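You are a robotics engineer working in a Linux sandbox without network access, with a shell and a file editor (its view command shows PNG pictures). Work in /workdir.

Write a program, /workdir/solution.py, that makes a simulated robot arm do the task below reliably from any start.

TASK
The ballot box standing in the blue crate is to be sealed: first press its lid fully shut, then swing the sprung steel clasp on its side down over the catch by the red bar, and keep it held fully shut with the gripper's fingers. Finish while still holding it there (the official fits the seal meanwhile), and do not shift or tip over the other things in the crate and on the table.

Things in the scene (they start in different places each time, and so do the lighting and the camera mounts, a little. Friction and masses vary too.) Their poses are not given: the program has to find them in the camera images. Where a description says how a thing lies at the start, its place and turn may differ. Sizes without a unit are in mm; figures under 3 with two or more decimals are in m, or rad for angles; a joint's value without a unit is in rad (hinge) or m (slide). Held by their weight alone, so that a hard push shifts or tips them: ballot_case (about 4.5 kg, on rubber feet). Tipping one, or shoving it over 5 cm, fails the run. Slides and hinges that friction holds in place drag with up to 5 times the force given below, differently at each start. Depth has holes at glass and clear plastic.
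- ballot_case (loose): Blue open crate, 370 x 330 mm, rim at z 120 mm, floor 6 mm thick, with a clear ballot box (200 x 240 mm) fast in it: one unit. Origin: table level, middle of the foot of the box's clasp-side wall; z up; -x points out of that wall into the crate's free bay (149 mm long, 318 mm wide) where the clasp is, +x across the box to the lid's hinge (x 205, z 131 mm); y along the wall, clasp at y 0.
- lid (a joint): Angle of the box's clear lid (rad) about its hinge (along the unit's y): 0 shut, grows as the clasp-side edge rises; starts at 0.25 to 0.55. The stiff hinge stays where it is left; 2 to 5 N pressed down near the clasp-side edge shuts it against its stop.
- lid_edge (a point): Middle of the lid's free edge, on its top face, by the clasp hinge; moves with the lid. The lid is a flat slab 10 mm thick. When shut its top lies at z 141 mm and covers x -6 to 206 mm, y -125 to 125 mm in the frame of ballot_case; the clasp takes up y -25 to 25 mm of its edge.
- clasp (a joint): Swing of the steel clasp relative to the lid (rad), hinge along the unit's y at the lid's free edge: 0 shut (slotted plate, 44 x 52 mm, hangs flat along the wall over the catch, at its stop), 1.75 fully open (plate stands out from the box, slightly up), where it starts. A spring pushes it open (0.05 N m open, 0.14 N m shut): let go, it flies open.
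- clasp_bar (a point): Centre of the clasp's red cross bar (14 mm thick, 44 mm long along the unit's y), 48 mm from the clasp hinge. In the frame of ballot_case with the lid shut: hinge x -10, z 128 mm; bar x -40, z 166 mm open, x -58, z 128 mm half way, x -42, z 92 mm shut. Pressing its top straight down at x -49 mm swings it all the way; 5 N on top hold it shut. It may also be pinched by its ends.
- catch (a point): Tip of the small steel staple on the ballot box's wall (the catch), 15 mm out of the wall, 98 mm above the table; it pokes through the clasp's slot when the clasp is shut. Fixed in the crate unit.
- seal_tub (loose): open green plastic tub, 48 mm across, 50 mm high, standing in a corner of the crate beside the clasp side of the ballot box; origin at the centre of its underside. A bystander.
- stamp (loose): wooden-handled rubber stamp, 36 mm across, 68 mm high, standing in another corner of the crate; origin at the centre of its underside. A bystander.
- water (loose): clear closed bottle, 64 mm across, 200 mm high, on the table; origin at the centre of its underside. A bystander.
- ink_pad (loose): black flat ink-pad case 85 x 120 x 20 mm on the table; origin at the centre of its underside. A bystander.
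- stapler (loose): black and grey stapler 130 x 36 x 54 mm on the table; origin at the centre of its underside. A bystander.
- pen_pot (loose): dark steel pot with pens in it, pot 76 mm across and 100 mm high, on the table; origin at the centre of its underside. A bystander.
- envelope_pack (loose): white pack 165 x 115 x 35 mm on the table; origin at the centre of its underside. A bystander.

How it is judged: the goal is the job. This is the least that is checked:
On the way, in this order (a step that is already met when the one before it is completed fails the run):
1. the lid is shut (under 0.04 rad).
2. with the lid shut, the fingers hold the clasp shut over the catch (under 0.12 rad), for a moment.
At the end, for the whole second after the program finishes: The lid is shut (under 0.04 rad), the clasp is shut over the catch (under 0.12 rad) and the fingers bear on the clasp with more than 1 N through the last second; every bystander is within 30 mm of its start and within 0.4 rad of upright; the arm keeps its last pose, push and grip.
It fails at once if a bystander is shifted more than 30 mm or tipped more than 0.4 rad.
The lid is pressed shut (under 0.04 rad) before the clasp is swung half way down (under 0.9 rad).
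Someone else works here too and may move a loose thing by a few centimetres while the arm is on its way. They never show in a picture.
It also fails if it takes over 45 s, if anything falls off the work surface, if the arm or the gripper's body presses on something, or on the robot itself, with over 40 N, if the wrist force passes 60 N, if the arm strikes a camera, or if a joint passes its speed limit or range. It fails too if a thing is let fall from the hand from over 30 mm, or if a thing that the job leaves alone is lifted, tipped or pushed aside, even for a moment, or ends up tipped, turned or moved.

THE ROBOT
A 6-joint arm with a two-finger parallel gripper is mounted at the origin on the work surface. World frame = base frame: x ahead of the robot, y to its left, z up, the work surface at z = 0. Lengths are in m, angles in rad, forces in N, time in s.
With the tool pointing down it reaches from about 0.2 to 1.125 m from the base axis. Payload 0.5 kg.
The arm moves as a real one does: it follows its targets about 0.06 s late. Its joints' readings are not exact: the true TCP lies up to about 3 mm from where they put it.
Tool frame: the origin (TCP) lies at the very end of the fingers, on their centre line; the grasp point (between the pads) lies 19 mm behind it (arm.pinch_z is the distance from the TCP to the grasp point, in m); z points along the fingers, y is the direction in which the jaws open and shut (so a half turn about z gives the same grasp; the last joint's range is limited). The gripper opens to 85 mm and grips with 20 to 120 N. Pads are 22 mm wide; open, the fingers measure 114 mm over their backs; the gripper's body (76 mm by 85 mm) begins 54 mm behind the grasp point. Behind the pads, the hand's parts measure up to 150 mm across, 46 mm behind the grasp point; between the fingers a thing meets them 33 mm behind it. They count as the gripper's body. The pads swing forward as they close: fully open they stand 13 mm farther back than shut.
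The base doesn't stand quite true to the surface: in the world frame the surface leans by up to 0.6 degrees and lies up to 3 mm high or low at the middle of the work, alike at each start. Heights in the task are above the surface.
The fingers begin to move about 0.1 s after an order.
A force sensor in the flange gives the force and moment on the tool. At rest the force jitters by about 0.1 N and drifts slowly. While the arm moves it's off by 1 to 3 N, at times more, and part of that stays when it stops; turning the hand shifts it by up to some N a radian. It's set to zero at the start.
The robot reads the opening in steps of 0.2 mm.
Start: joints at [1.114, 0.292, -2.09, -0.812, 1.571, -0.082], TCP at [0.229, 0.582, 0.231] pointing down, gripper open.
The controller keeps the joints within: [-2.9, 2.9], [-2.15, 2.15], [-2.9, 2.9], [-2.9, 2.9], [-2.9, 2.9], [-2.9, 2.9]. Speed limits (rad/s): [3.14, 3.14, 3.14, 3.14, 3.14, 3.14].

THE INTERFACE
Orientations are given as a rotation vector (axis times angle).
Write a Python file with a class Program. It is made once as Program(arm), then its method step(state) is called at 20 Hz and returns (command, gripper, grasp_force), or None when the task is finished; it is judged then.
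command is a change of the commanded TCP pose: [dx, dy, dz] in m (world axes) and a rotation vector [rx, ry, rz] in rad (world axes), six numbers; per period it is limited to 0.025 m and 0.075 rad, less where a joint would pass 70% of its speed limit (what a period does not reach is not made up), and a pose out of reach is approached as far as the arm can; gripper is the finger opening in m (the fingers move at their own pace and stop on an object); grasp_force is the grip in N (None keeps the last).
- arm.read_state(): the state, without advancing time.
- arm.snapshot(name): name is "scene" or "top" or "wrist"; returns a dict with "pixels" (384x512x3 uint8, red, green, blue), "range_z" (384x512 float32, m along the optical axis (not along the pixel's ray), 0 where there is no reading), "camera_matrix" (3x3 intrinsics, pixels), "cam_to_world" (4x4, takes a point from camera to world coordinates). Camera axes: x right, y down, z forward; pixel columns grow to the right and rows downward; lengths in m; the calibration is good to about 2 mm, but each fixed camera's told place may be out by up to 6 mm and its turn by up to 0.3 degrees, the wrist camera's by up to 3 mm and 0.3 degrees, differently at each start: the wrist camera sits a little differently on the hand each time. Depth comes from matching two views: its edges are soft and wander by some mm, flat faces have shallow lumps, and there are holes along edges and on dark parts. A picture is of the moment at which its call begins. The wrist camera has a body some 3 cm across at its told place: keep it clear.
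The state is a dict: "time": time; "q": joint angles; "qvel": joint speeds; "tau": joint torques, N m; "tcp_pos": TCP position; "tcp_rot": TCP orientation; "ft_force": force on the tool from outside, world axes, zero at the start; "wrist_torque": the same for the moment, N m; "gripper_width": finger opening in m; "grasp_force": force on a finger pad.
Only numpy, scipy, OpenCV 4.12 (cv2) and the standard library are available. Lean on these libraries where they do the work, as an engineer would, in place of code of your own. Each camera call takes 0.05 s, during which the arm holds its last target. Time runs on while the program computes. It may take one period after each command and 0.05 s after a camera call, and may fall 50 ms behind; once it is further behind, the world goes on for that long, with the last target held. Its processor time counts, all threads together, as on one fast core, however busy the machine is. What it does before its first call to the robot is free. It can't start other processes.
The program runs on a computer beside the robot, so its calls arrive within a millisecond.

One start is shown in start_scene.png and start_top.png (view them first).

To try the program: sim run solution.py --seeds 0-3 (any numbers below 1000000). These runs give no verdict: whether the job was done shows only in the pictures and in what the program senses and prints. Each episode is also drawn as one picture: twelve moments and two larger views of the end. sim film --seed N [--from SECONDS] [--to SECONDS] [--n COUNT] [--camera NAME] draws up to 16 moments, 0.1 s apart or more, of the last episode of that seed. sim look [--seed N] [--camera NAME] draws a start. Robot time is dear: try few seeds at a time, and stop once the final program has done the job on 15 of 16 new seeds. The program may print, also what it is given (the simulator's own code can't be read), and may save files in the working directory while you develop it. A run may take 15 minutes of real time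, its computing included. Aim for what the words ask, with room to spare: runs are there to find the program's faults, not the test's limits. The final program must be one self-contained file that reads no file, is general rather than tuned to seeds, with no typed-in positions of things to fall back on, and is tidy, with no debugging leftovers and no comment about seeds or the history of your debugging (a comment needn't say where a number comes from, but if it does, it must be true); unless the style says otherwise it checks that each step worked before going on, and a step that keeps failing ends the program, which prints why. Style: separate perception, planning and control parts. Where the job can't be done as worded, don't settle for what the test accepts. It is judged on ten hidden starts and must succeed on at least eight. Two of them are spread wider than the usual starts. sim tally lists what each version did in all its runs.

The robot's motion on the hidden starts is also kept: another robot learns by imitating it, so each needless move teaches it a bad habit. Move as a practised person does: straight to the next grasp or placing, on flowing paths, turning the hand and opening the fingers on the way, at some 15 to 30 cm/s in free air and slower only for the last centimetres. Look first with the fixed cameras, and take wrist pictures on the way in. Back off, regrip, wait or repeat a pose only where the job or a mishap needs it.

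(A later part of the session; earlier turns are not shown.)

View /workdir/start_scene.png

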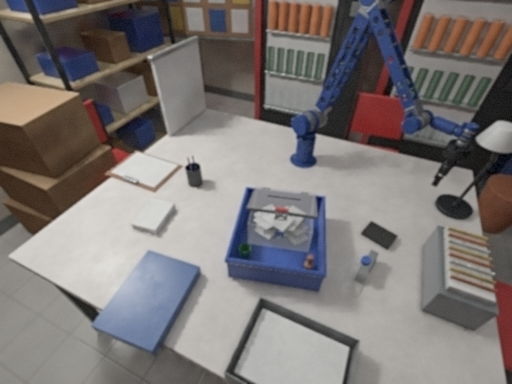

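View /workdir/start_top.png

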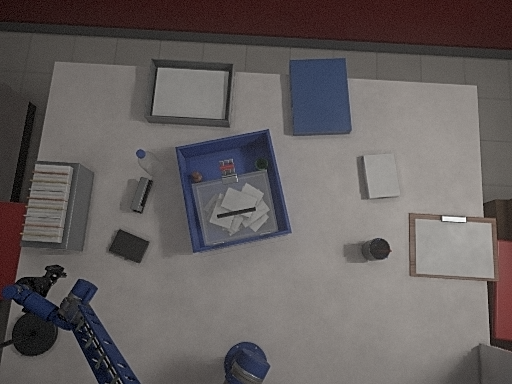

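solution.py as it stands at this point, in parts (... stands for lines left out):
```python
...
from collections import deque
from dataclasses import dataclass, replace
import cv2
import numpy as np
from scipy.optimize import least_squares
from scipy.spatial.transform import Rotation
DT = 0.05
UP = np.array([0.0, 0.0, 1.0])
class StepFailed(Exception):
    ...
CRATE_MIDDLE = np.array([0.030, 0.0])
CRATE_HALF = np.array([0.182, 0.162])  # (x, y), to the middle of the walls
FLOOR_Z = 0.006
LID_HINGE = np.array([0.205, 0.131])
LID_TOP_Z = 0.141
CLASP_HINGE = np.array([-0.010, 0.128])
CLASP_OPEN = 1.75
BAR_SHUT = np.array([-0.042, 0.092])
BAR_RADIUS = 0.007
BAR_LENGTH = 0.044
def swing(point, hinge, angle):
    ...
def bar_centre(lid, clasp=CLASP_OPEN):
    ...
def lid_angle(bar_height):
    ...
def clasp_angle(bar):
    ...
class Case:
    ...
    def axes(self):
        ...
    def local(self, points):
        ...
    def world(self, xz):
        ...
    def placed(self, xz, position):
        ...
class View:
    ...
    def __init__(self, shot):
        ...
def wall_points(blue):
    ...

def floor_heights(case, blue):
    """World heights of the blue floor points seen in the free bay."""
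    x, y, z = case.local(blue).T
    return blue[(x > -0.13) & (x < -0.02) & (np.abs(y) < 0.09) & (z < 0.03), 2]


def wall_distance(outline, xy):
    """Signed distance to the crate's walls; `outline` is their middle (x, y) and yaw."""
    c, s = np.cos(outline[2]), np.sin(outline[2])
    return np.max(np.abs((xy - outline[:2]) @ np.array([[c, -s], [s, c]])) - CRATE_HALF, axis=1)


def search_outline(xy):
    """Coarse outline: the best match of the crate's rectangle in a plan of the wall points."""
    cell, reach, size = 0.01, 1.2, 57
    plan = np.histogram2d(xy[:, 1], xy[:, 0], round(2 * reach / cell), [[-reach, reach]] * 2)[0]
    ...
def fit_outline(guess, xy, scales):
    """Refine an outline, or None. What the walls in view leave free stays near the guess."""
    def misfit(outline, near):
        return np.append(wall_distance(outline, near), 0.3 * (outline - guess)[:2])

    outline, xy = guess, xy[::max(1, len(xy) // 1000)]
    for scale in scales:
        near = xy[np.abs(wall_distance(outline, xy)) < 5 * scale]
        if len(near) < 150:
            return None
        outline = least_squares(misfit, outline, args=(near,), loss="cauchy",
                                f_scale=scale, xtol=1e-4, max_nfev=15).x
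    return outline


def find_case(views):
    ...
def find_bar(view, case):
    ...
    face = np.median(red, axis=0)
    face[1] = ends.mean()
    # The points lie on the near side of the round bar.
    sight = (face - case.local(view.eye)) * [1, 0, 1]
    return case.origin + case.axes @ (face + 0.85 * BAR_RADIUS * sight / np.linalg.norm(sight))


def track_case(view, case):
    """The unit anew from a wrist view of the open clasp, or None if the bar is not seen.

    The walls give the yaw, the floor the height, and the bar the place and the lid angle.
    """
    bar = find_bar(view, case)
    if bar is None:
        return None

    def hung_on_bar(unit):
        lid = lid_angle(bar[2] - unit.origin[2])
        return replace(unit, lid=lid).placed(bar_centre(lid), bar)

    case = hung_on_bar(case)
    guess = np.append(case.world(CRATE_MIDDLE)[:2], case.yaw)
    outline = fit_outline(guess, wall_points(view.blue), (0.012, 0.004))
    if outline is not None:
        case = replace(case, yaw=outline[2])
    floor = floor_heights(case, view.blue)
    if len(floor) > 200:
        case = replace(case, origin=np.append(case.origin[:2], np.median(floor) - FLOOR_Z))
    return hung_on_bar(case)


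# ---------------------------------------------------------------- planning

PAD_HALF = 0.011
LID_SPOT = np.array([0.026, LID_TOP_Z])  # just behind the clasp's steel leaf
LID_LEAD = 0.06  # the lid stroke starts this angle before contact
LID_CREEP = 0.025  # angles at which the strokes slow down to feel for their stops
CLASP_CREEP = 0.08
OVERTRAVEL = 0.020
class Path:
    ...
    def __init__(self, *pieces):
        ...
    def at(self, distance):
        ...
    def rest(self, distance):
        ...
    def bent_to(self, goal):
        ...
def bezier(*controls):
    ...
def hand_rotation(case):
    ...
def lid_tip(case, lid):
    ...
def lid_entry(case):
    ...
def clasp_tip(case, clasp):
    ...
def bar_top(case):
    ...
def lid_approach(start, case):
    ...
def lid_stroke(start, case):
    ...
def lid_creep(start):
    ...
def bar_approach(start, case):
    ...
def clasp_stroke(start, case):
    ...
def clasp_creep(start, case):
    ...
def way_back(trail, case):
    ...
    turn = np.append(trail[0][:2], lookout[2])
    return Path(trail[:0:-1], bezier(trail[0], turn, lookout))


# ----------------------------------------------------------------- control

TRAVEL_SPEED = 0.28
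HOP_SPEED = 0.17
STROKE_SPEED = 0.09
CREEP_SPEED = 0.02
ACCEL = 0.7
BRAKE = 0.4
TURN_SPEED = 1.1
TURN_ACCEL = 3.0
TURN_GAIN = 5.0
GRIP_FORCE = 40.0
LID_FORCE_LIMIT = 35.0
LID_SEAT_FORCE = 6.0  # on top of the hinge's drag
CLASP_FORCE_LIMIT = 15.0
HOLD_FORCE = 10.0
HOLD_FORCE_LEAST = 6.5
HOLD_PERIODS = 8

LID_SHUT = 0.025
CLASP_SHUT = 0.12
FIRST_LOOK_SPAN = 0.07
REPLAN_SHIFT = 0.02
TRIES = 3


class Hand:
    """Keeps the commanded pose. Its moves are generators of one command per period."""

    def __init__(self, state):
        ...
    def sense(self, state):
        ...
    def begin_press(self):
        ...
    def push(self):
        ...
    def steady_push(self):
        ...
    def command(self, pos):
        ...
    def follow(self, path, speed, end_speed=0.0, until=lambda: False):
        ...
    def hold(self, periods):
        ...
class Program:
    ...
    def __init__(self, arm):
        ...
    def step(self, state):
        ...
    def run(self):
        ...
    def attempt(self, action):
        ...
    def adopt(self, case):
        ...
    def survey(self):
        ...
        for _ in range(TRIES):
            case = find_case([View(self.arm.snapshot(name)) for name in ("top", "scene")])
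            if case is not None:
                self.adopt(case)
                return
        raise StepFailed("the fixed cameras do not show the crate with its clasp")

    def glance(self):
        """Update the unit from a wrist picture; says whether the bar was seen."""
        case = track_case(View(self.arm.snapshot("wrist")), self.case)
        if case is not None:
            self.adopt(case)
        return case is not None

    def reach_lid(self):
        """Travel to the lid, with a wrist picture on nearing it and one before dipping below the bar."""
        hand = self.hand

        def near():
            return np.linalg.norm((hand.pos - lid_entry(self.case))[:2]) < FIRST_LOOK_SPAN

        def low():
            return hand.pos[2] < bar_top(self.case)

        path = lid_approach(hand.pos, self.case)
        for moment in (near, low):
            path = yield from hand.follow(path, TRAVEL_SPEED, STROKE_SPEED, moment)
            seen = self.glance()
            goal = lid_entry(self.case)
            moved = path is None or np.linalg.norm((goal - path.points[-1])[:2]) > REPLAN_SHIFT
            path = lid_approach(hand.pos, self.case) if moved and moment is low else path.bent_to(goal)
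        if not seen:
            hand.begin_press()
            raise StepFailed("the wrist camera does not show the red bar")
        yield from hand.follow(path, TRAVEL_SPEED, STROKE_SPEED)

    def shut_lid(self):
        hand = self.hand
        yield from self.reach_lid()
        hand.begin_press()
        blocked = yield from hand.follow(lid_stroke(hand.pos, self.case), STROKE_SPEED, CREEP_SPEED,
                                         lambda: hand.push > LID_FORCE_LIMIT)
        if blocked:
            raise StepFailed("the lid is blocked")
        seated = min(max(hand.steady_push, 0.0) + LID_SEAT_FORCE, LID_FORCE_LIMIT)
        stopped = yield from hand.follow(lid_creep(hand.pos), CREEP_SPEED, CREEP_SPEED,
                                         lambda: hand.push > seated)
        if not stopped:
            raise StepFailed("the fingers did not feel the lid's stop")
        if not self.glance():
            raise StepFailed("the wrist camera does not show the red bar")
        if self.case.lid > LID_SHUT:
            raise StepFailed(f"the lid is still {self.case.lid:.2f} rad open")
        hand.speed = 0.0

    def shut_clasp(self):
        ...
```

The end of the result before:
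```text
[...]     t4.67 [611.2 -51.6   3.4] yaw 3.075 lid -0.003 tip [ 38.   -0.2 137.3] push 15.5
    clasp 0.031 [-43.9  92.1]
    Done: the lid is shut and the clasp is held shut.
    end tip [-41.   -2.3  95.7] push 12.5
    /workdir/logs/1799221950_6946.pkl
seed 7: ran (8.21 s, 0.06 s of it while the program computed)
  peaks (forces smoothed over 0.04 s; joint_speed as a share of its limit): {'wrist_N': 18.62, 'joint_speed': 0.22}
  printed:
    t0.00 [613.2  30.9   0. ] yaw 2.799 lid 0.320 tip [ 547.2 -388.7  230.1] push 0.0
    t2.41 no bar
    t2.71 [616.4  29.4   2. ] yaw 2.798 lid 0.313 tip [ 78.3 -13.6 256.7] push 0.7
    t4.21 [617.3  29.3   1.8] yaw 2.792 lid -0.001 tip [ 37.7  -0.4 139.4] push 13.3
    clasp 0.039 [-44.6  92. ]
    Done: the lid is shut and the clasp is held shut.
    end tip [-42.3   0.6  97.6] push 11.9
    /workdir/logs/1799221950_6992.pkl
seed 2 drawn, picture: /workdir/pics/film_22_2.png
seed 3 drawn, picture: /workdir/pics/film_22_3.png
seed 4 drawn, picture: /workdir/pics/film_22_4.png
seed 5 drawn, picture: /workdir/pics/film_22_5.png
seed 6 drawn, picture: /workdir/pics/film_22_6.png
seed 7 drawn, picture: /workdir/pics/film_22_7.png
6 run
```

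```bash
cd /workdir; cat > pl.py <<'E'
import pickle,sys,numpy as np,cv2
ims=[]
for f in sys.argv[1:]:
    L=pickle.load(open(f,'rb'));o,y=L['case'];c,s=np.cos(y),np.sin(y);A=np.array([[c,-s,0],[s,c,0],[0,0,1]])
    t=np.array([x[0]['time'] for x in L['steps']]);P=(np.array([x[0]['tcp_pos'] for x in L['steps']])-o)@A
    F=np.array([x[2] for x in L['steps']]);v=np.r_[0,np.linalg.norm(np.diff(P,axis=0),axis=1)/np.diff(t)]
    im=np.full((320,960,3),255,np.uint8)
    def pl(x,y,col): cv2.polylines(im,[np.c_[x,y].round().astype(np.int32)],False,col,1,cv2.LINE_AA)
    k=520/max(t[-1],8)
    for g in range(0,31,10): pl([0,520],[300-g*9]*2,(220,220,220))
    pl(t*k,300-v*900,(200,0,0));pl(t*k,300-F*9,(0,0,220))
    pl(640+P[:,0]*1000,400-P[:,2]*1000,(0,0,0));pl(640+P[:,1]*1000,400-P[:,2]*1000,(0,170,0));pl(640+np.array([-6,206]),[259,259],(200,100,0))
    for b in((-40,166),(-42,92)):cv2.circle(im,(640+b[0],400-b[1]),7,(0,0,255))
    ims.append(im)
if len(ims)%2: ims.append(ims[0]*0)
cv2.imwrite('o.png',np.vstack([np.hstack(ims[i:i+2]) for i in range(0,len(ims),2)]))
E
python3 pl.py logs/*
```

View /workdir/o.png

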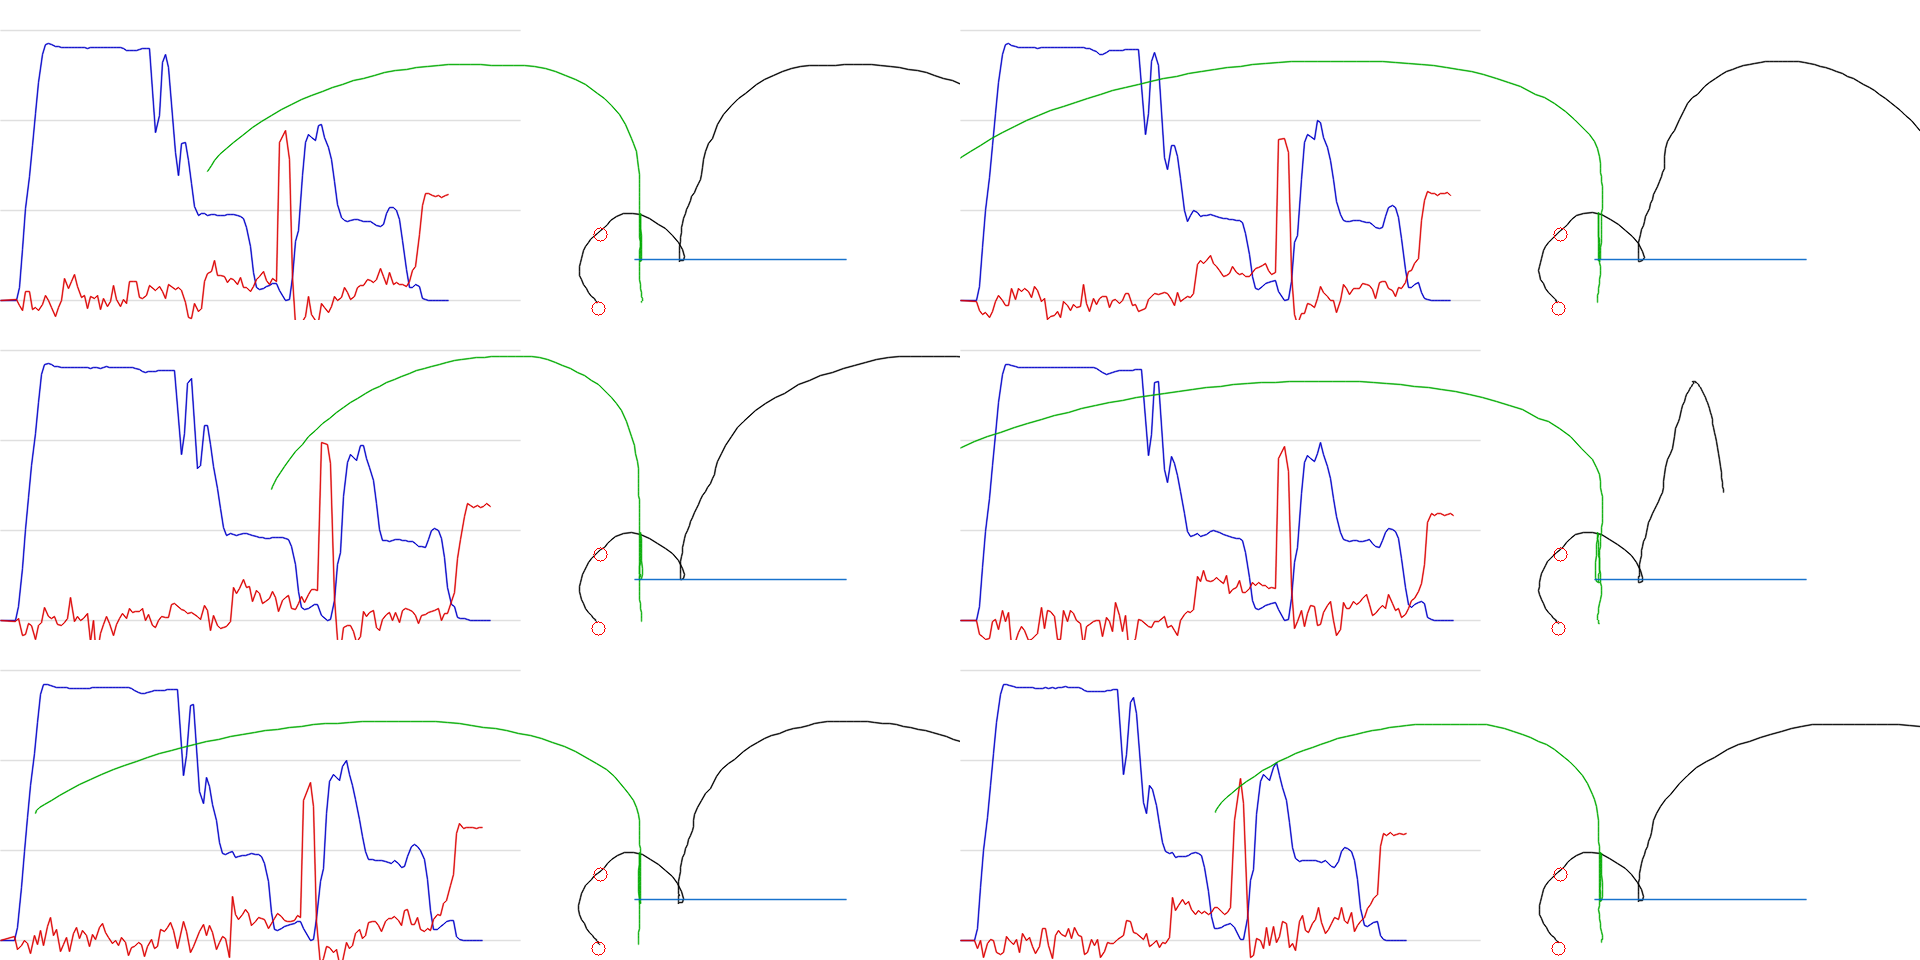

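```bash
cd /workdir; python3 - <<'E'
s=open('solution.py').read()
a=s.index('def track_case');b=s.index('# ---------------------------------------------------------------- planning')
s=s[:a]+'''def hung_on_bar(case, bar):
    """The unit slid, and its lid turned, to put the open clasp's bar at `bar`."""
    lid = lid_angle(bar[2] - case.origin[2])
    return replace(case, lid=lid).placed(bar_centre(lid), bar)


def track_case(view, case):
    """The unit anew from a wrist view, and whether the open clasp's bar was seen.

    The walls give its yaw and place and the floor its height. The bar, if in view,
    gives the lid angle and a finer place.
    """
    bar = find_bar(view, case)
    if bar is not None:
        case = hung_on_bar(case, bar)
    guess = np.append(case.world(CRATE_MIDDLE)[:2], case.yaw)
    outline = fit_outline(guess, wall_points(view.blue), (0.015, 0.004))
    if outline is not None:
        case = replace(case, yaw=outline[2]).placed(CRATE_MIDDLE, np.append(outline[:2], 0.0))
    floor = floor_heights(case, view.blue)
    if len(floor) > 200:
        case = replace(case, origin=np.append(case.origin[:2], np.median(floor) - FLOOR_Z))
    return (case, False) if bar is None else (hung_on_bar(case, bar), True)


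'''+s[b:]
a=s.index('    def glance');b=s.index('    def shut_lid')
s=s[:a]+'''    def glance(self):
        """Update the unit from a wrist picture; says whether the bar was seen."""
        case, bar_seen = track_case(View(self.arm.snapshot("wrist")), self.case)
        self.adopt(case)
        return bar_seen

    def reach_lid(self):
        """Travel to the lid. The unit may have been moved, so look twice on the way in."""
        hand = self.hand

        def within(span):
            return np.linalg.norm((hand.pos - lid_entry(self.case))[:2]) < span

        def dips_below_bar():
            return within(LAST_LOOK_SPAN) and hand.pos[2] < bar_top(self.case)

        path = yield from hand.follow(lid_approach(hand.pos, self.case), TRAVEL_SPEED, STROKE_SPEED,
                                      lambda: within(FIRST_LOOK_SPAN))
        self.glance()
        path = yield from hand.follow(path.bent_to(lid_entry(self.case)), NEAR_SPEED, STROKE_SPEED,
                                      dips_below_bar)
        if not self.glance():
            hand.begin_press()
            raise StepFailed("the wrist camera does not show the red bar")
        path = path.bent_to(lid_entry(self.case)) if within(REPLAN_SPAN) else lid_approach(hand.pos, self.case)
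        yield from hand.follow(path, NEAR_SPEED, STROKE_SPEED)

'''+s[b:]
s=s.replace('HOP_SPEED = 0.17','NEAR_SPEED = 0.18').replace('HOP_SPEED','NEAR_SPEED')
s=s.replace('FIRST_LOOK_SPAN = 0.07\nREPLAN_SHIFT = 0.02','FIRST_LOOK_SPAN = 0.08\nLAST_LOOK_SPAN = 0.025\nREPLAN_SHIFT = 0.02')
s=s.replace('''        path = path.bent_to(lid_entry(self.case)) if within(REPLAN_SPAN) else lid_approach(hand.pos, self.case)
''','''        goal = lid_entry(self.case)
        far_off = np.linalg.norm((goal - path.points[-1])[:2]) > REPLAN_SHIFT
        path = lid_approach(hand.pos, self.case) if far_off else path.bent_to(goal)
''')
s=s.replace("        hand.speed = 0.0\n","        hand.speed = 0.0\n")
open('solution.py','w').write(s)
E
cat > inj.txt <<'E'

_Q=Program
class Program(_Q):
    n=0
    def survey(s):
        super().survey()
        if not s.n:
            s.n=1
            r=np.random.default_rng(int(s.case.origin[0]*1e6));a=r.uniform(0,6.28);d=.05*np.array([np.cos(a),np.sin(a),0])
            s.late=r.random()<.5; s.d=d;print('inject',d.round(3),'late',s.late)
            s.adopt(replace(s.case,origin=s.case.origin+d,yaw=s.case.yaw+r.uniform(-.12,.12)))
    def glance(s):
        s.n+=1
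        if s.n==2 and s.late: return False
        return super().glance()
E
rm logs/*; cat solution.py wrap.txt inj.txt > dev.py; sim run dev.py --seeds 8-15 | grep -v drawn; python3 pl.py logs/*
```

View /workdir/o.png

```text
seed 8: ran (8.99 s, 0.09 s of it while the program computed)
  peaks (forces smoothed over 0.04 s; joint_speed as a share of its limit): {'wrist_N': 21.51, 'joint_speed': 0.19}
  printed:
    t0.00 [574.3  68.4   0. ] yaw 3.976 lid 0.515 tip [-147.6 -600.3  230.1] push 0.0
    inject [-0.007  0.05   0.   ] late False
    t0.00 [567.5 118.    0. ] yaw 4.096 lid 0.515 tip [-181.7 -544.3  230.1] push 0.0
    t2.34 [568.6  68.    3. ] yaw 3.984 lid 0.511 tip [   9.7 -115.7  337.6] push 0.8
    t2.99 [569.3  67.9   2.7] yaw 3.982 lid 0.512 tip [ 56.3 -23.9 286.9] push 0.3
    t4.99 [570.8  69.5   2.3] yaw 3.977 lid -0.003 tip [ 38.3  -0.6 138.5] push 17.2
    clasp 0.026 [-43.8  91.9]
    Done: the lid is shut and the clasp is held shut.
    end tip [-42.9  -0.9  96.8] push 12.0
    /workdir/logs/1799222017_11192.pkl
seed 9: ran (9.39 s, 0.09 s of it while the program computed)
  peaks (forces smoothed over 0.04 s; joint_speed as a share of its limit): {'wrist_N': 18.65, 'joint_speed': 0.22}
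  printed:
    t0.00 [633.5 -47.8   0. ] yaw 3.294 lid 0.417 tip [ 304.8 -683.   230.2] push 0.0
    inject [ 0.049 -0.011  0.   ] late True
    t0.00 [682.2 -59.3   0. ] yaw 3.265 lid 0.417 tip [ 371.6 -691.1  230.2] push 0.0
    t3.24 [631.4 -55.6   3.7] yaw 3.293 lid 0.386 tip [ 25.6 -13.9 270.8] push -1.1
    t5.34 [632.6 -55.1   3.5] yaw 3.290 lid -0.005 tip [ 37.6  -0.7 137.4] push 14.0
    clasp 0.013 [-42.6  92.3]
    Done: the lid is shut and the clasp is held shut.
    end tip [-42.2  -2.   95.8] push 11.0
    /workdir/logs/1799222017_11190.pkl
seed 10: ran (9.28 s, 0.08 s of it while the program computed)
  peaks (forces smoothed over 0.04 s; joint_speed as a share of its limit): {'wrist_N': 21.47, 'joint_speed': 0.23}
  printed:
    t0.00 [ 606.3 -130.1    0. ] yaw 3.163 lid 0.510 tip [ 362.4 -719.   230.1] push 0.0
    inject [-0.    0.05  0.  ] late False
    t0.00 [606.1 -80.1   0. ] yaw 3.198 lid 0.510 tip [ 339.8 -681.3  230.1] push 0.0
    t2.78 [ 602.3 -128.5   -0.9] yaw 3.163 lid 0.505 tip [ 112.5 -132.   329.3] push -0.1
    t3.43 [ 6.021e+02 -1.334e+02 -3.000e-01] yaw 3.171 lid 0.505 tip [ 77.9 -36.  280.1] push 0.1
    t5.33 [ 6.039e+02 -1.337e+02 -5.000e-01] yaw 3.162 lid -0.003 tip [ 38.4  -1.2 140.8] push 18.2
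    clasp 0.026 [-43.6  92.1]
    Done: the lid is shut and the clasp is held shut.
    end tip [-43.9  -2.8  99.1] push 12.4
    /workdir/logs/1799222016_11195.pkl
seed 11: ran (4.39 s, 0.09 s of it while the program computed)
  peaks (forces smoothed over 0.04 s; joint_speed as a share of its limit): {'wrist_N': 1.59, 'joint_speed': 0.25}
  printed:
    Traceback (most recent call last):
      File "/workdir/dev.py", line 434, in attempt
        yield from action()
      File "/workdir/dev.py", line 488, in shut_lid
        yield from self.reach_lid()
      File "/workdir/dev.py", line 480, in reach_lid
        raise StepFailed("the wrist camera does not show the red bar")
    program.StepFailed: the wrist camera does not show the red bar
    
    During handling of the above exception, another exception occurred:
    
    Traceback (most recent call last):
      File "/workdir/dev.py", line 552, in step
        try: r=super().step(st)
               ~~~~~~~~~~~~^^^^
      File "/workdir/dev.py", line 418, in step
        return next(self.job), 0.0, GRIP_FORCE
               ~~~~^^^^^^^^^^
      File "/workdir/dev.py", line 427, in run
        yield from self.attempt(self.shut_lid)
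      File "/workdir/dev.py", line 438, in attempt
        yield from self.hand.follow(way_back(self.hand.trail, self.case), STROKE_SPEED)
                                    ~~~~~~~~^^^^^^^^^^^^^^^^^^^^^^^^^^^^
      File "/workdir/dev.py", line 318, in way_back
        return Path(trail[:0:-1], bezier(trail[0], turn, lookout))
      File "/workdir/dev.py", line 226, in __init__
        self.points = np.vstack(pieces)
                      ~~~~~~~~~^^^^^^^^
    ValueError: all the input array dimensions except for the concatenation axis must match exactly, but along dimension 1, the array at index 0 has size 0 and the array at index 1 has size 3
    t0.00 [ 479.5 -162.5    0. ] yaw 2.356 lid 0.266 tip [ 703.2 -348.   230.1] push 0.0
    inject [-0.043  0.025  0.   ] late True
    t0.00 [ 436.4 -137.1    0. ] yaw 2.320 lid 0.266 tip [ 667.2 -337.   230.1] push 0.0
    t3.04 [418.6 -99.2   0. ] yaw 2.353 lid 0.266 tip [ 30.5   0.5 248.1] push 0.6
    t3.04 no bar
    Backing off: the wrist camera does not show the red bar.
    ValueError('all the input array dimensions except for the concatenation axis must match exactly, but along dimension 1, the array at index 0 has size 0 and the array at index 1 has size 3')
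    end tip [ 30.5   0.5 248.1] push -0.6
    /workdir/logs/1799222013_11194.pkl
seed 12: ran (9.07 s, 0.07 s of it while the program computed)
  peaks (forces smoothed over 0.04 s; joint_speed as a share of its limit): {'wrist_N': 18.95, 'joint_speed': 0.23}
  printed:
    t0.00 [646.5 103.    0. ] yaw 3.138 lid 0.483 tip [ 419.8 -476.4  230.1] push 0.0
    inject [-0.032  0.038  0.   ] late True
    t0.00 [614.4 141.3   0. ] yaw 3.103 lid 0.483 tip [ 402.6 -424.4  230.1] push 0.0
    t2.52 [645.8  99.6   4.1] yaw 3.153 lid 0.479 tip [114.5 -63.5 286.3] push 1.0
    t4.97 [647.7  99.3   3.8] yaw 3.140 lid -0.002 tip [ 38.3  -0.6 137.8] push 17.9
    clasp 0.031 [-43.8  92.3]
    Done: the lid is shut and the clasp is held shut.
    end tip [-41.3   0.3  96.2] push 13.2
    /workdir/logs/1799222022_12057.pkl
seed 13: ran (9.27 s, 0.07 s of it while the program computed)
  peaks (forces smoothed over 0.04 s; joint_speed as a share of its limit): {'wrist_N': 17.02, 'joint_speed': 0.23}
  printed:
    t0.00 [646.8  22.7   0. ] yaw 3.215 lid 0.490 tip [ 376.1 -587.5  230.1] push 0.0
    inject [-0.046 -0.019  0.   ] late True
    t0.00 [600.6   3.6   0. ] yaw 3.109 lid 0.490 tip [ 390.7 -564.9  230.1] push 0.0
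    t2.88 [641.2  16.4   4.4] yaw 3.209 lid 0.457 tip [121.8 -19.2 287.2] push 0.9
    t5.17 [646.6  17.1   3.9] yaw 3.212 lid -0.003 tip [ 41.9  -0.9 137.5] push 11.3
    clasp 0.026 [-43.6  92.2]
    Done: the lid is shut and the clasp is held shut.
    end tip [-41.4  -2.4  95.8] push 11.3
    /workdir/logs/1799222025_12520.pkl
seed 14: ran (9.21 s, 0.06 s of it while the program computed)
  peaks (forces smoothed over 0.04 s; joint_speed as a share of its limit): {'wrist_N': 18.77, 'joint_speed': 0.23}
  printed:
    t0.00 [635.3  -2.2   0. ] yaw 3.726 lid 0.542 tip [  17.3 -710.8  230.1] push 0.0
    inject [-0.046 -0.019  0.   ] late False
    t0.00 [589.1 -21.2   0. ] yaw 3.805 lid 0.542 tip [ -86.4 -696.4  230.1] push 0.0
    t2.71 [636.6  -9.1   0.9] yaw 3.734 lid 0.542 tip [ 114.2 -107.1  334.3] push 1.1
    t3.26 [636.9 -10.2   1.1] yaw 3.729 lid 0.542 tip [ 92.6 -25.4 290.8] push -0.8
    t5.21 [638.2  -9.7   1.5] yaw 3.724 lid -0.001 tip [ 37.7  -1.1 139.6] push 14.8
    clasp 0.02 [-43.3  92. ]
    Done: the lid is shut and the clasp is held shut.
    end tip [-43.1  -1.5  98. ] push 11.7
    /workdir/logs/1799222026_12532.pkl
seed 15: ran (9.03 s, 0.08 s of it while the program computed)
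  peaks (forces smoothed over 0.04 s; joint_speed as a share of its limit): {'wrist_N': 19.79, 'joint_speed': 0.22}
  printed:
    t0.00 [605.1  -9.    0. ] yaw 3.095 lid 0.267 tip [ 403.9 -571.7  230.1] push 0.0
    inject [-0.025 -0.043  0.   ] late True
    t0.00 [580.3 -52.4   0. ] yaw 3.152 lid 0.267 tip [ 345.2 -637.   230.1] push 0.0
    t3.08 [607.5 -14.    3.6] yaw 3.101 lid 0.270 tip [ 87.3  26.4 238. ] push 0.5
    t4.93 [608.5 -12.5   3.3] yaw 3.102 lid -0.003 tip [ 37.5   0.5 137.5] push 16.4
    clasp 0.032 [-43.7  92.4]
    Done: the lid is shut and the clasp is held shut.
    end tip [-41.1  -1.7  95.8] push 14.1
    /workdir/logs/1799222026_12535.pkl
8 run
```

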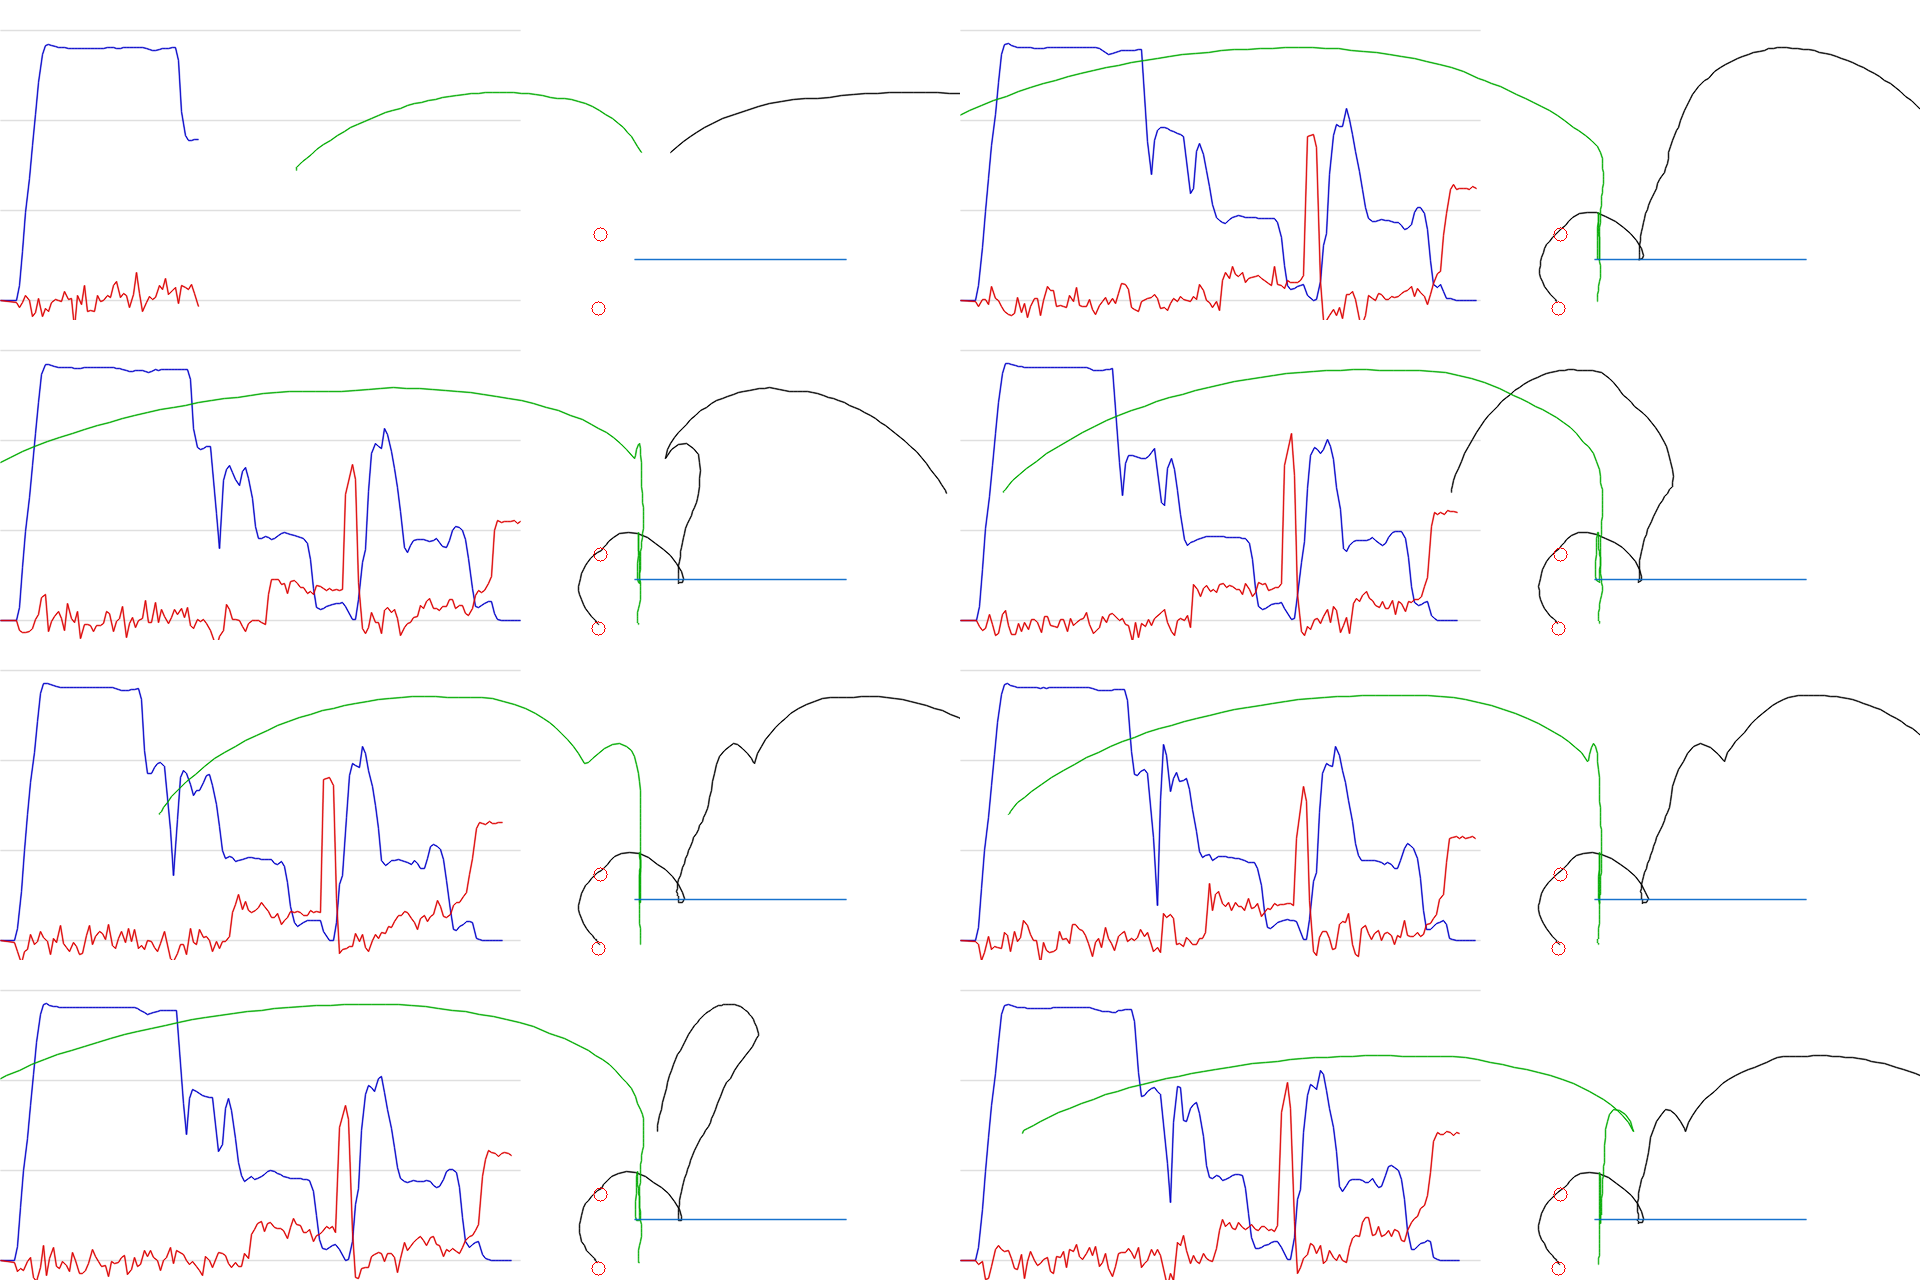

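```bash
cd /workdir; python3 - <<'E'
s=open('solution.py').read()
s=s.replace("Path(trail[:0:-1], bezier","Path(trail[::-1], bezier")
s=s.replace('''def wall_distance(outline, xy):
    """Signed distance to the crate's walls; `outline` is their middle (x, y) and yaw."""
    c, s = np.cos(outline[2]), np.sin(outline[2])
    return np.max(np.abs((xy - outline[:2]) @ np.array([[c, -s], [s, c]])) - CRATE_HALF, axis=1)
''','''def wall_offsets(outline, xy):
    """How far points lie outside the end and the side walls; `outline` is (middle x, y, yaw)."""
    c, s = np.cos(outline[2]), np.sin(outline[2])
    return np.abs((xy - outline[:2]) @ np.array([[c, -s], [s, c]])) - CRATE_HALF


def wall_distance(outline, xy):
    return wall_offsets(outline, xy).max(axis=1)
''')
s=s.replace('''        near = xy[np.abs(wall_distance(outline, xy)) < 5 * scale]
''','''        offsets, gate = wall_offsets(outline, xy), 4 * scale
        # Points near a corner could belong to either wall and are left out.
        near = xy[(np.abs(offsets.max(axis=1)) < gate) & (offsets.min(axis=1) < -gate)]
''')
open('solution.py','w').write(s)
E
cat > off.py <<'E'
import pickle,glob,numpy as np
from solution import *
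rng=np.random.default_rng(0)
import solution
fb=solution.find_bar
for f in sorted(glob.glob('logs/*')):
    L=pickle.load(open(f,'rb'));sh=L['shots']
    c0=find_case([View(sh[0][2]),View(sh[1][2])]);v=View(sh[2][2])
    solution.find_bar=lambda *a:None
    E=[]
    for a in np.arange(8)*np.pi/4:
        d=.045*np.array([np.cos(a),np.sin(a),0])
        c,_=track_case(v,replace(c0,origin=c0.origin+c0.axes@d,yaw=c0.yaw+rng.uniform(-.1,.1)))
        E.append('%4.0f %3.0f %5.2f|'%(*(c0.local(c.origin)[:2]*1000),c.yaw-c0.yaw))
    print(*E)
E
python3 off.py
cat > inj2.txt <<'E'

_Q=Program
class Program(_Q):
    k=0
    def shut_clasp(s):
        s.k+=1
        if s.k==1:
            r=np.random.default_rng(int(s.case.origin[0]*1e6));d=[[0,.045,0],[-.03,0,0],[.008,.008,0],[-.008,-.008,0]][int(s.case.origin[0]*1e5)%4];print('inject',d)
            s.case=replace(s.case,origin=s.case.origin+s.case.axes@d)
        yield from super().shut_clasp()
E
mkdir -p old; mv logs/* old/; cat solution.py wrap.txt inj.txt > dev.py; sim run dev.py --seeds 11| grep -v drawn;  cat solution.py wrap.txt inj2.txt > dev.py; sim run dev.py --seeds 16-20 | grep -v drawn; python3 pl.py logs/*
```

View /workdir/o.png

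```text
 108  -2  0.01|   88  -2 -0.00|   -8  -1 -0.01|  -51  -1 -0.01|  -45  -1 -0.01|  -11  -1 -0.01|   -8  -1 -0.01|   88  -2 -0.00|
 104   1  0.01|   -3   0  0.00|   -3   0  0.00|  -33   0  0.00|  -45   0  0.00|   -3   0  0.00|   -3   0  0.00|   -3   0  0.00|
   3   7 -0.01|    3   7 -0.01|    3   7 -0.01|    3   7 -0.01|    3   7 -0.01|    3   7 -0.01|    3   7 -0.01|    3   7 -0.01|
   3  -4  0.01|    3  -4  0.01|    3  -4  0.01|    3  -4  0.01|    3  -4  0.01|    3  -4  0.01|    3  -4  0.01|    3  -4  0.01|
  45   3  0.02|   32   2  0.02|   -5   2  0.02|  -32   1  0.02|  -45   1  0.02|  -32   1  0.02|   -6   2  0.02|   -5   2  0.02|
  97   6  0.01|   30   7 -0.01|   -1   7 -0.01|  -33   8 -0.01|  -45   8 -0.01|  -29   7 -0.01|   -1   7 -0.01|   97   6  0.00|
  46   7  0.01|   -2   6  0.01|   -3   6  0.01|  -43   6  0.01|  -45   6  0.01|   -3   6  0.01|   -3   6  0.01|   -3   6  0.01|
  85   4 -0.00|   85   4  0.00|   91   4 -0.00|  -31   3  0.00|  -45   3  0.00|   -6   3  0.00|   -5   3  0.00|   34   4 -0.00|
seed 11: ran (8.62 s, 0.07 s of it while the program computed)
  peaks (forces smoothed over 0.04 s; joint_speed as a share of its limit): {'wrist_N': 24.76, 'joint_speed': 0.25}
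  printed:
    t0.00 [ 479.3 -162.2    0. ] yaw 2.356 lid 0.266 tip [ 702.8 -348.2  230.1] push 0.0
    inject [-0.047 -0.016  0.   ] late False
    t0.00 [ 431.9 -178.2    0. ] yaw 2.277 lid 0.266 tip [ 709.5 -337.9  230.1] push 0.0
    t2.77 [ 486.6 -168.6    0. ] yaw 2.350 lid 0.266 tip [160.6  -4.1 283.2] push 1.6
    t2.77 no bar
    t3.32 [ 485.  -166.3   -1.2] yaw 2.353 lid 0.274 tip [ 78.4   6.1 240.3] push 0.6
    t4.67 [ 484.9 -165.7   -1.5] yaw 2.356 lid -0.002 tip [ 36.6  -0.4 140.7] push 21.8
    clasp 0.023 [-43.3  92.3]
    Done: the lid is shut and the clasp is held shut.
    end tip [-42.6   0.4  98.4] push 14.4
    /workdir/logs/1799222064_18362.pkl
1 run
seed 16: ran (13.89 s, 0.09 s of it while the program computed)
  peaks (forces smoothed over 0.04 s; joint_speed as a share of its limit): {'wrist_N': 19.86, 'joint_speed': 0.22}
  printed:
    t0.00 [629.5 -57.8   0. ] yaw 3.111 lid 0.352 tip [ 420.6 -626.   230.1] push 0.0
    t2.74 [626.9 -58.2   4.3] yaw 3.122 lid 0.350 tip [107.  -80.1 295.1] push 0.1
    t3.19 [626.7 -58.4   4.4] yaw 3.115 lid 0.349 tip [ 68.6 -18.8 257.6] push 1.4
    t4.94 [628.3 -58.3   3.7] yaw 3.101 lid -0.004 tip [ 38.3  -0.  137.1] push 17.1
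    inject [0.008, 0.008, 0]
    clasp 0.127 [-50.6  92.6]
    Backing off: the clasp is still 0.13 rad open.
    t9.94 [628.5 -58.7   4. ] yaw 3.104 lid -0.004 tip [ 45.3   6.7 212.6] push -0.3
    clasp 0.019 [-43.   92.2]
    Done: the lid is shut and the clasp is held shut.
    end tip [-41.   -2.8  95.2] push 13.1
    /workdir/logs/1799222077_19295.pkl
seed 17: ran (14.68 s, 0.08 s of it while the program computed)
  peaks (forces smoothed over 0.04 s; joint_speed as a share of its limit): {'wrist_N': 20.81, 'joint_speed': 0.23}
  printed:
    t0.00 [635.  -69.2   0. ] yaw 3.318 lid 0.423 tip [ 285.9 -711.5  230.1] push 0.0
    t2.83 [633.3 -74.6   5.1] yaw 3.345 lid 0.411 tip [ 92.6 -92.9 306. ] push 1.3
    t3.23 [633.2 -75.2   5.1] yaw 3.338 lid 0.410 tip [ 72.9 -32.5 275.9] push 0.0
    t5.23 [635.5 -74.9   4.3] yaw 3.323 lid -0.005 tip [ 38.6  -0.6 136.5] push 19.5
    inject [-0.03, 0, 0]
    Backing off: the fingers do not bear on the clasp.
    t10.93 [635.8 -75.3   4.5] yaw 3.329 lid -0.005 tip [  7.1  -1.2 212.6] push -0.8
    clasp 0.031 [-43.8  92.3]
    Done: the lid is shut and the clasp is held shut.
    end tip [-41.5  -1.6  94.7] push 11.1
    /workdir/logs/1799222078_19296.pkl
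seed 18: ran (13.54 s, 0.09 s of it while the program computed)
  peaks (forces smoothed over 0.04 s; joint_speed as a share of its limit): {'wrist_N': 18.65, 'joint_speed': 0.22}
  printed:
    t0.00 [667.2  65.2   0. ] yaw 3.117 lid 0.362 tip [ 451.3 -504.7  230.1] push 0.0
    t2.44 [663.8  59.    3.8] yaw 3.127 lid 0.368 tip [118.3 -79.5 302.2] push 1.1
    t2.89 [663.7  58.6   4.1] yaw 3.121 lid 0.366 tip [ 73.8 -22.3 265.1] push 1.6
    t4.64 [664.4  58.8   4. ] yaw 3.114 lid -0.002 tip [ 37.2  -0.3 137.6] push 16.6
    inject [0.008, 0.008, 0]
    clasp 0.144 [-51.2  93.3]
    Backing off: the clasp is still 0.14 rad open.
    t9.59 [664.3  58.8   4. ] yaw 3.113 lid -0.002 tip [ 45.4   7.4 213.6] push -0.0
    clasp 0.024 [-43.4  92.2]
    Done: the lid is shut and the clasp is held shut.
    end tip [-41.   -1.2  96.1] push 11.6
    /workdir/logs/1799222078_19298.pkl
seed 19: ran (12.88 s, 0.08 s of it while the program computed)
  peaks (forces smoothed over 0.04 s; joint_speed as a share of its limit): {'wrist_N': 20.3, 'joint_speed': 0.22}
  printed:
    t0.00 [573.6  35.2   0. ] yaw 2.530 lid 0.325 tip [ 595.9 -248.4  230.1] push 0.0
    t2.28 [574.9  27.7   1.6] yaw 2.531 lid 0.325 tip [143.4 -42.6 301. ] push 0.3
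    t2.28 no bar
    t2.78 [571.7  28.1   1.4] yaw 2.531 lid 0.298 tip [ 71.1 -11.1 253.2] push -0.8
    t4.28 [572.1  28.7   1.1] yaw 2.528 lid -0.001 tip [ 36.9  -0.2 139.7] push 14.9
    inject [0.008, 0.008, 0]
    clasp 0.122 [-51.1  91.8]
    Backing off: the clasp is still 0.12 rad open.
    t9.08 [572.6  28.7   1.1] yaw 2.527 lid -0.001 tip [ 45.3   7.8 213.4] push 0.1
    clasp 0.017 [-43.7  91.4]
    Done: the lid is shut and the clasp is held shut.
    end tip [-41.9   0.   97.7] push 11.8
    /workdir/logs/1799222078_19297.pkl
seed 20: ran (13.7 s, 0.05 s of it while the program computed)
  peaks (forces smoothed over 0.04 s; joint_speed as a share of its limit): {'wrist_N': 22.51, 'joint_speed': 0.23}
  printed:
    t0.00 [ 558.5 -106.7    0. ] yaw 3.373 lid 0.339 tip [ 163.5 -745.   230.1] push 0.0
    t2.80 [ 556.3 -105.7    2.8] yaw 3.391 lid 0.321 tip [ 73.4 -91.9 292.8] push 1.6
    t3.25 [ 557.  -105.9    2.4] yaw 3.385 lid 0.323 tip [ 61.9 -24.  256.9] push 2.0
    t4.90 [ 558.  -106.1    2.2] yaw 3.371 lid -0.004 tip [ 37.2  -0.6 137.7] push 20.6
    inject [0.008, 0.008, 0]
    clasp 0.131 [-51.2  92.3]
    Backing off: the clasp is still 0.13 rad open.
    t9.80 [ 557.6 -106.4    2.5] yaw 3.374 lid -0.004 tip [ 45.3   6.6 212.6] push -1.0
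    clasp 0.033 [-44.2  92. ]
    Done: the lid is shut and the clasp is held shut.
    end tip [-41.8  -1.7  95.7] push 12.3
    /workdir/logs/1799222087_21140.pkl
5 run
```

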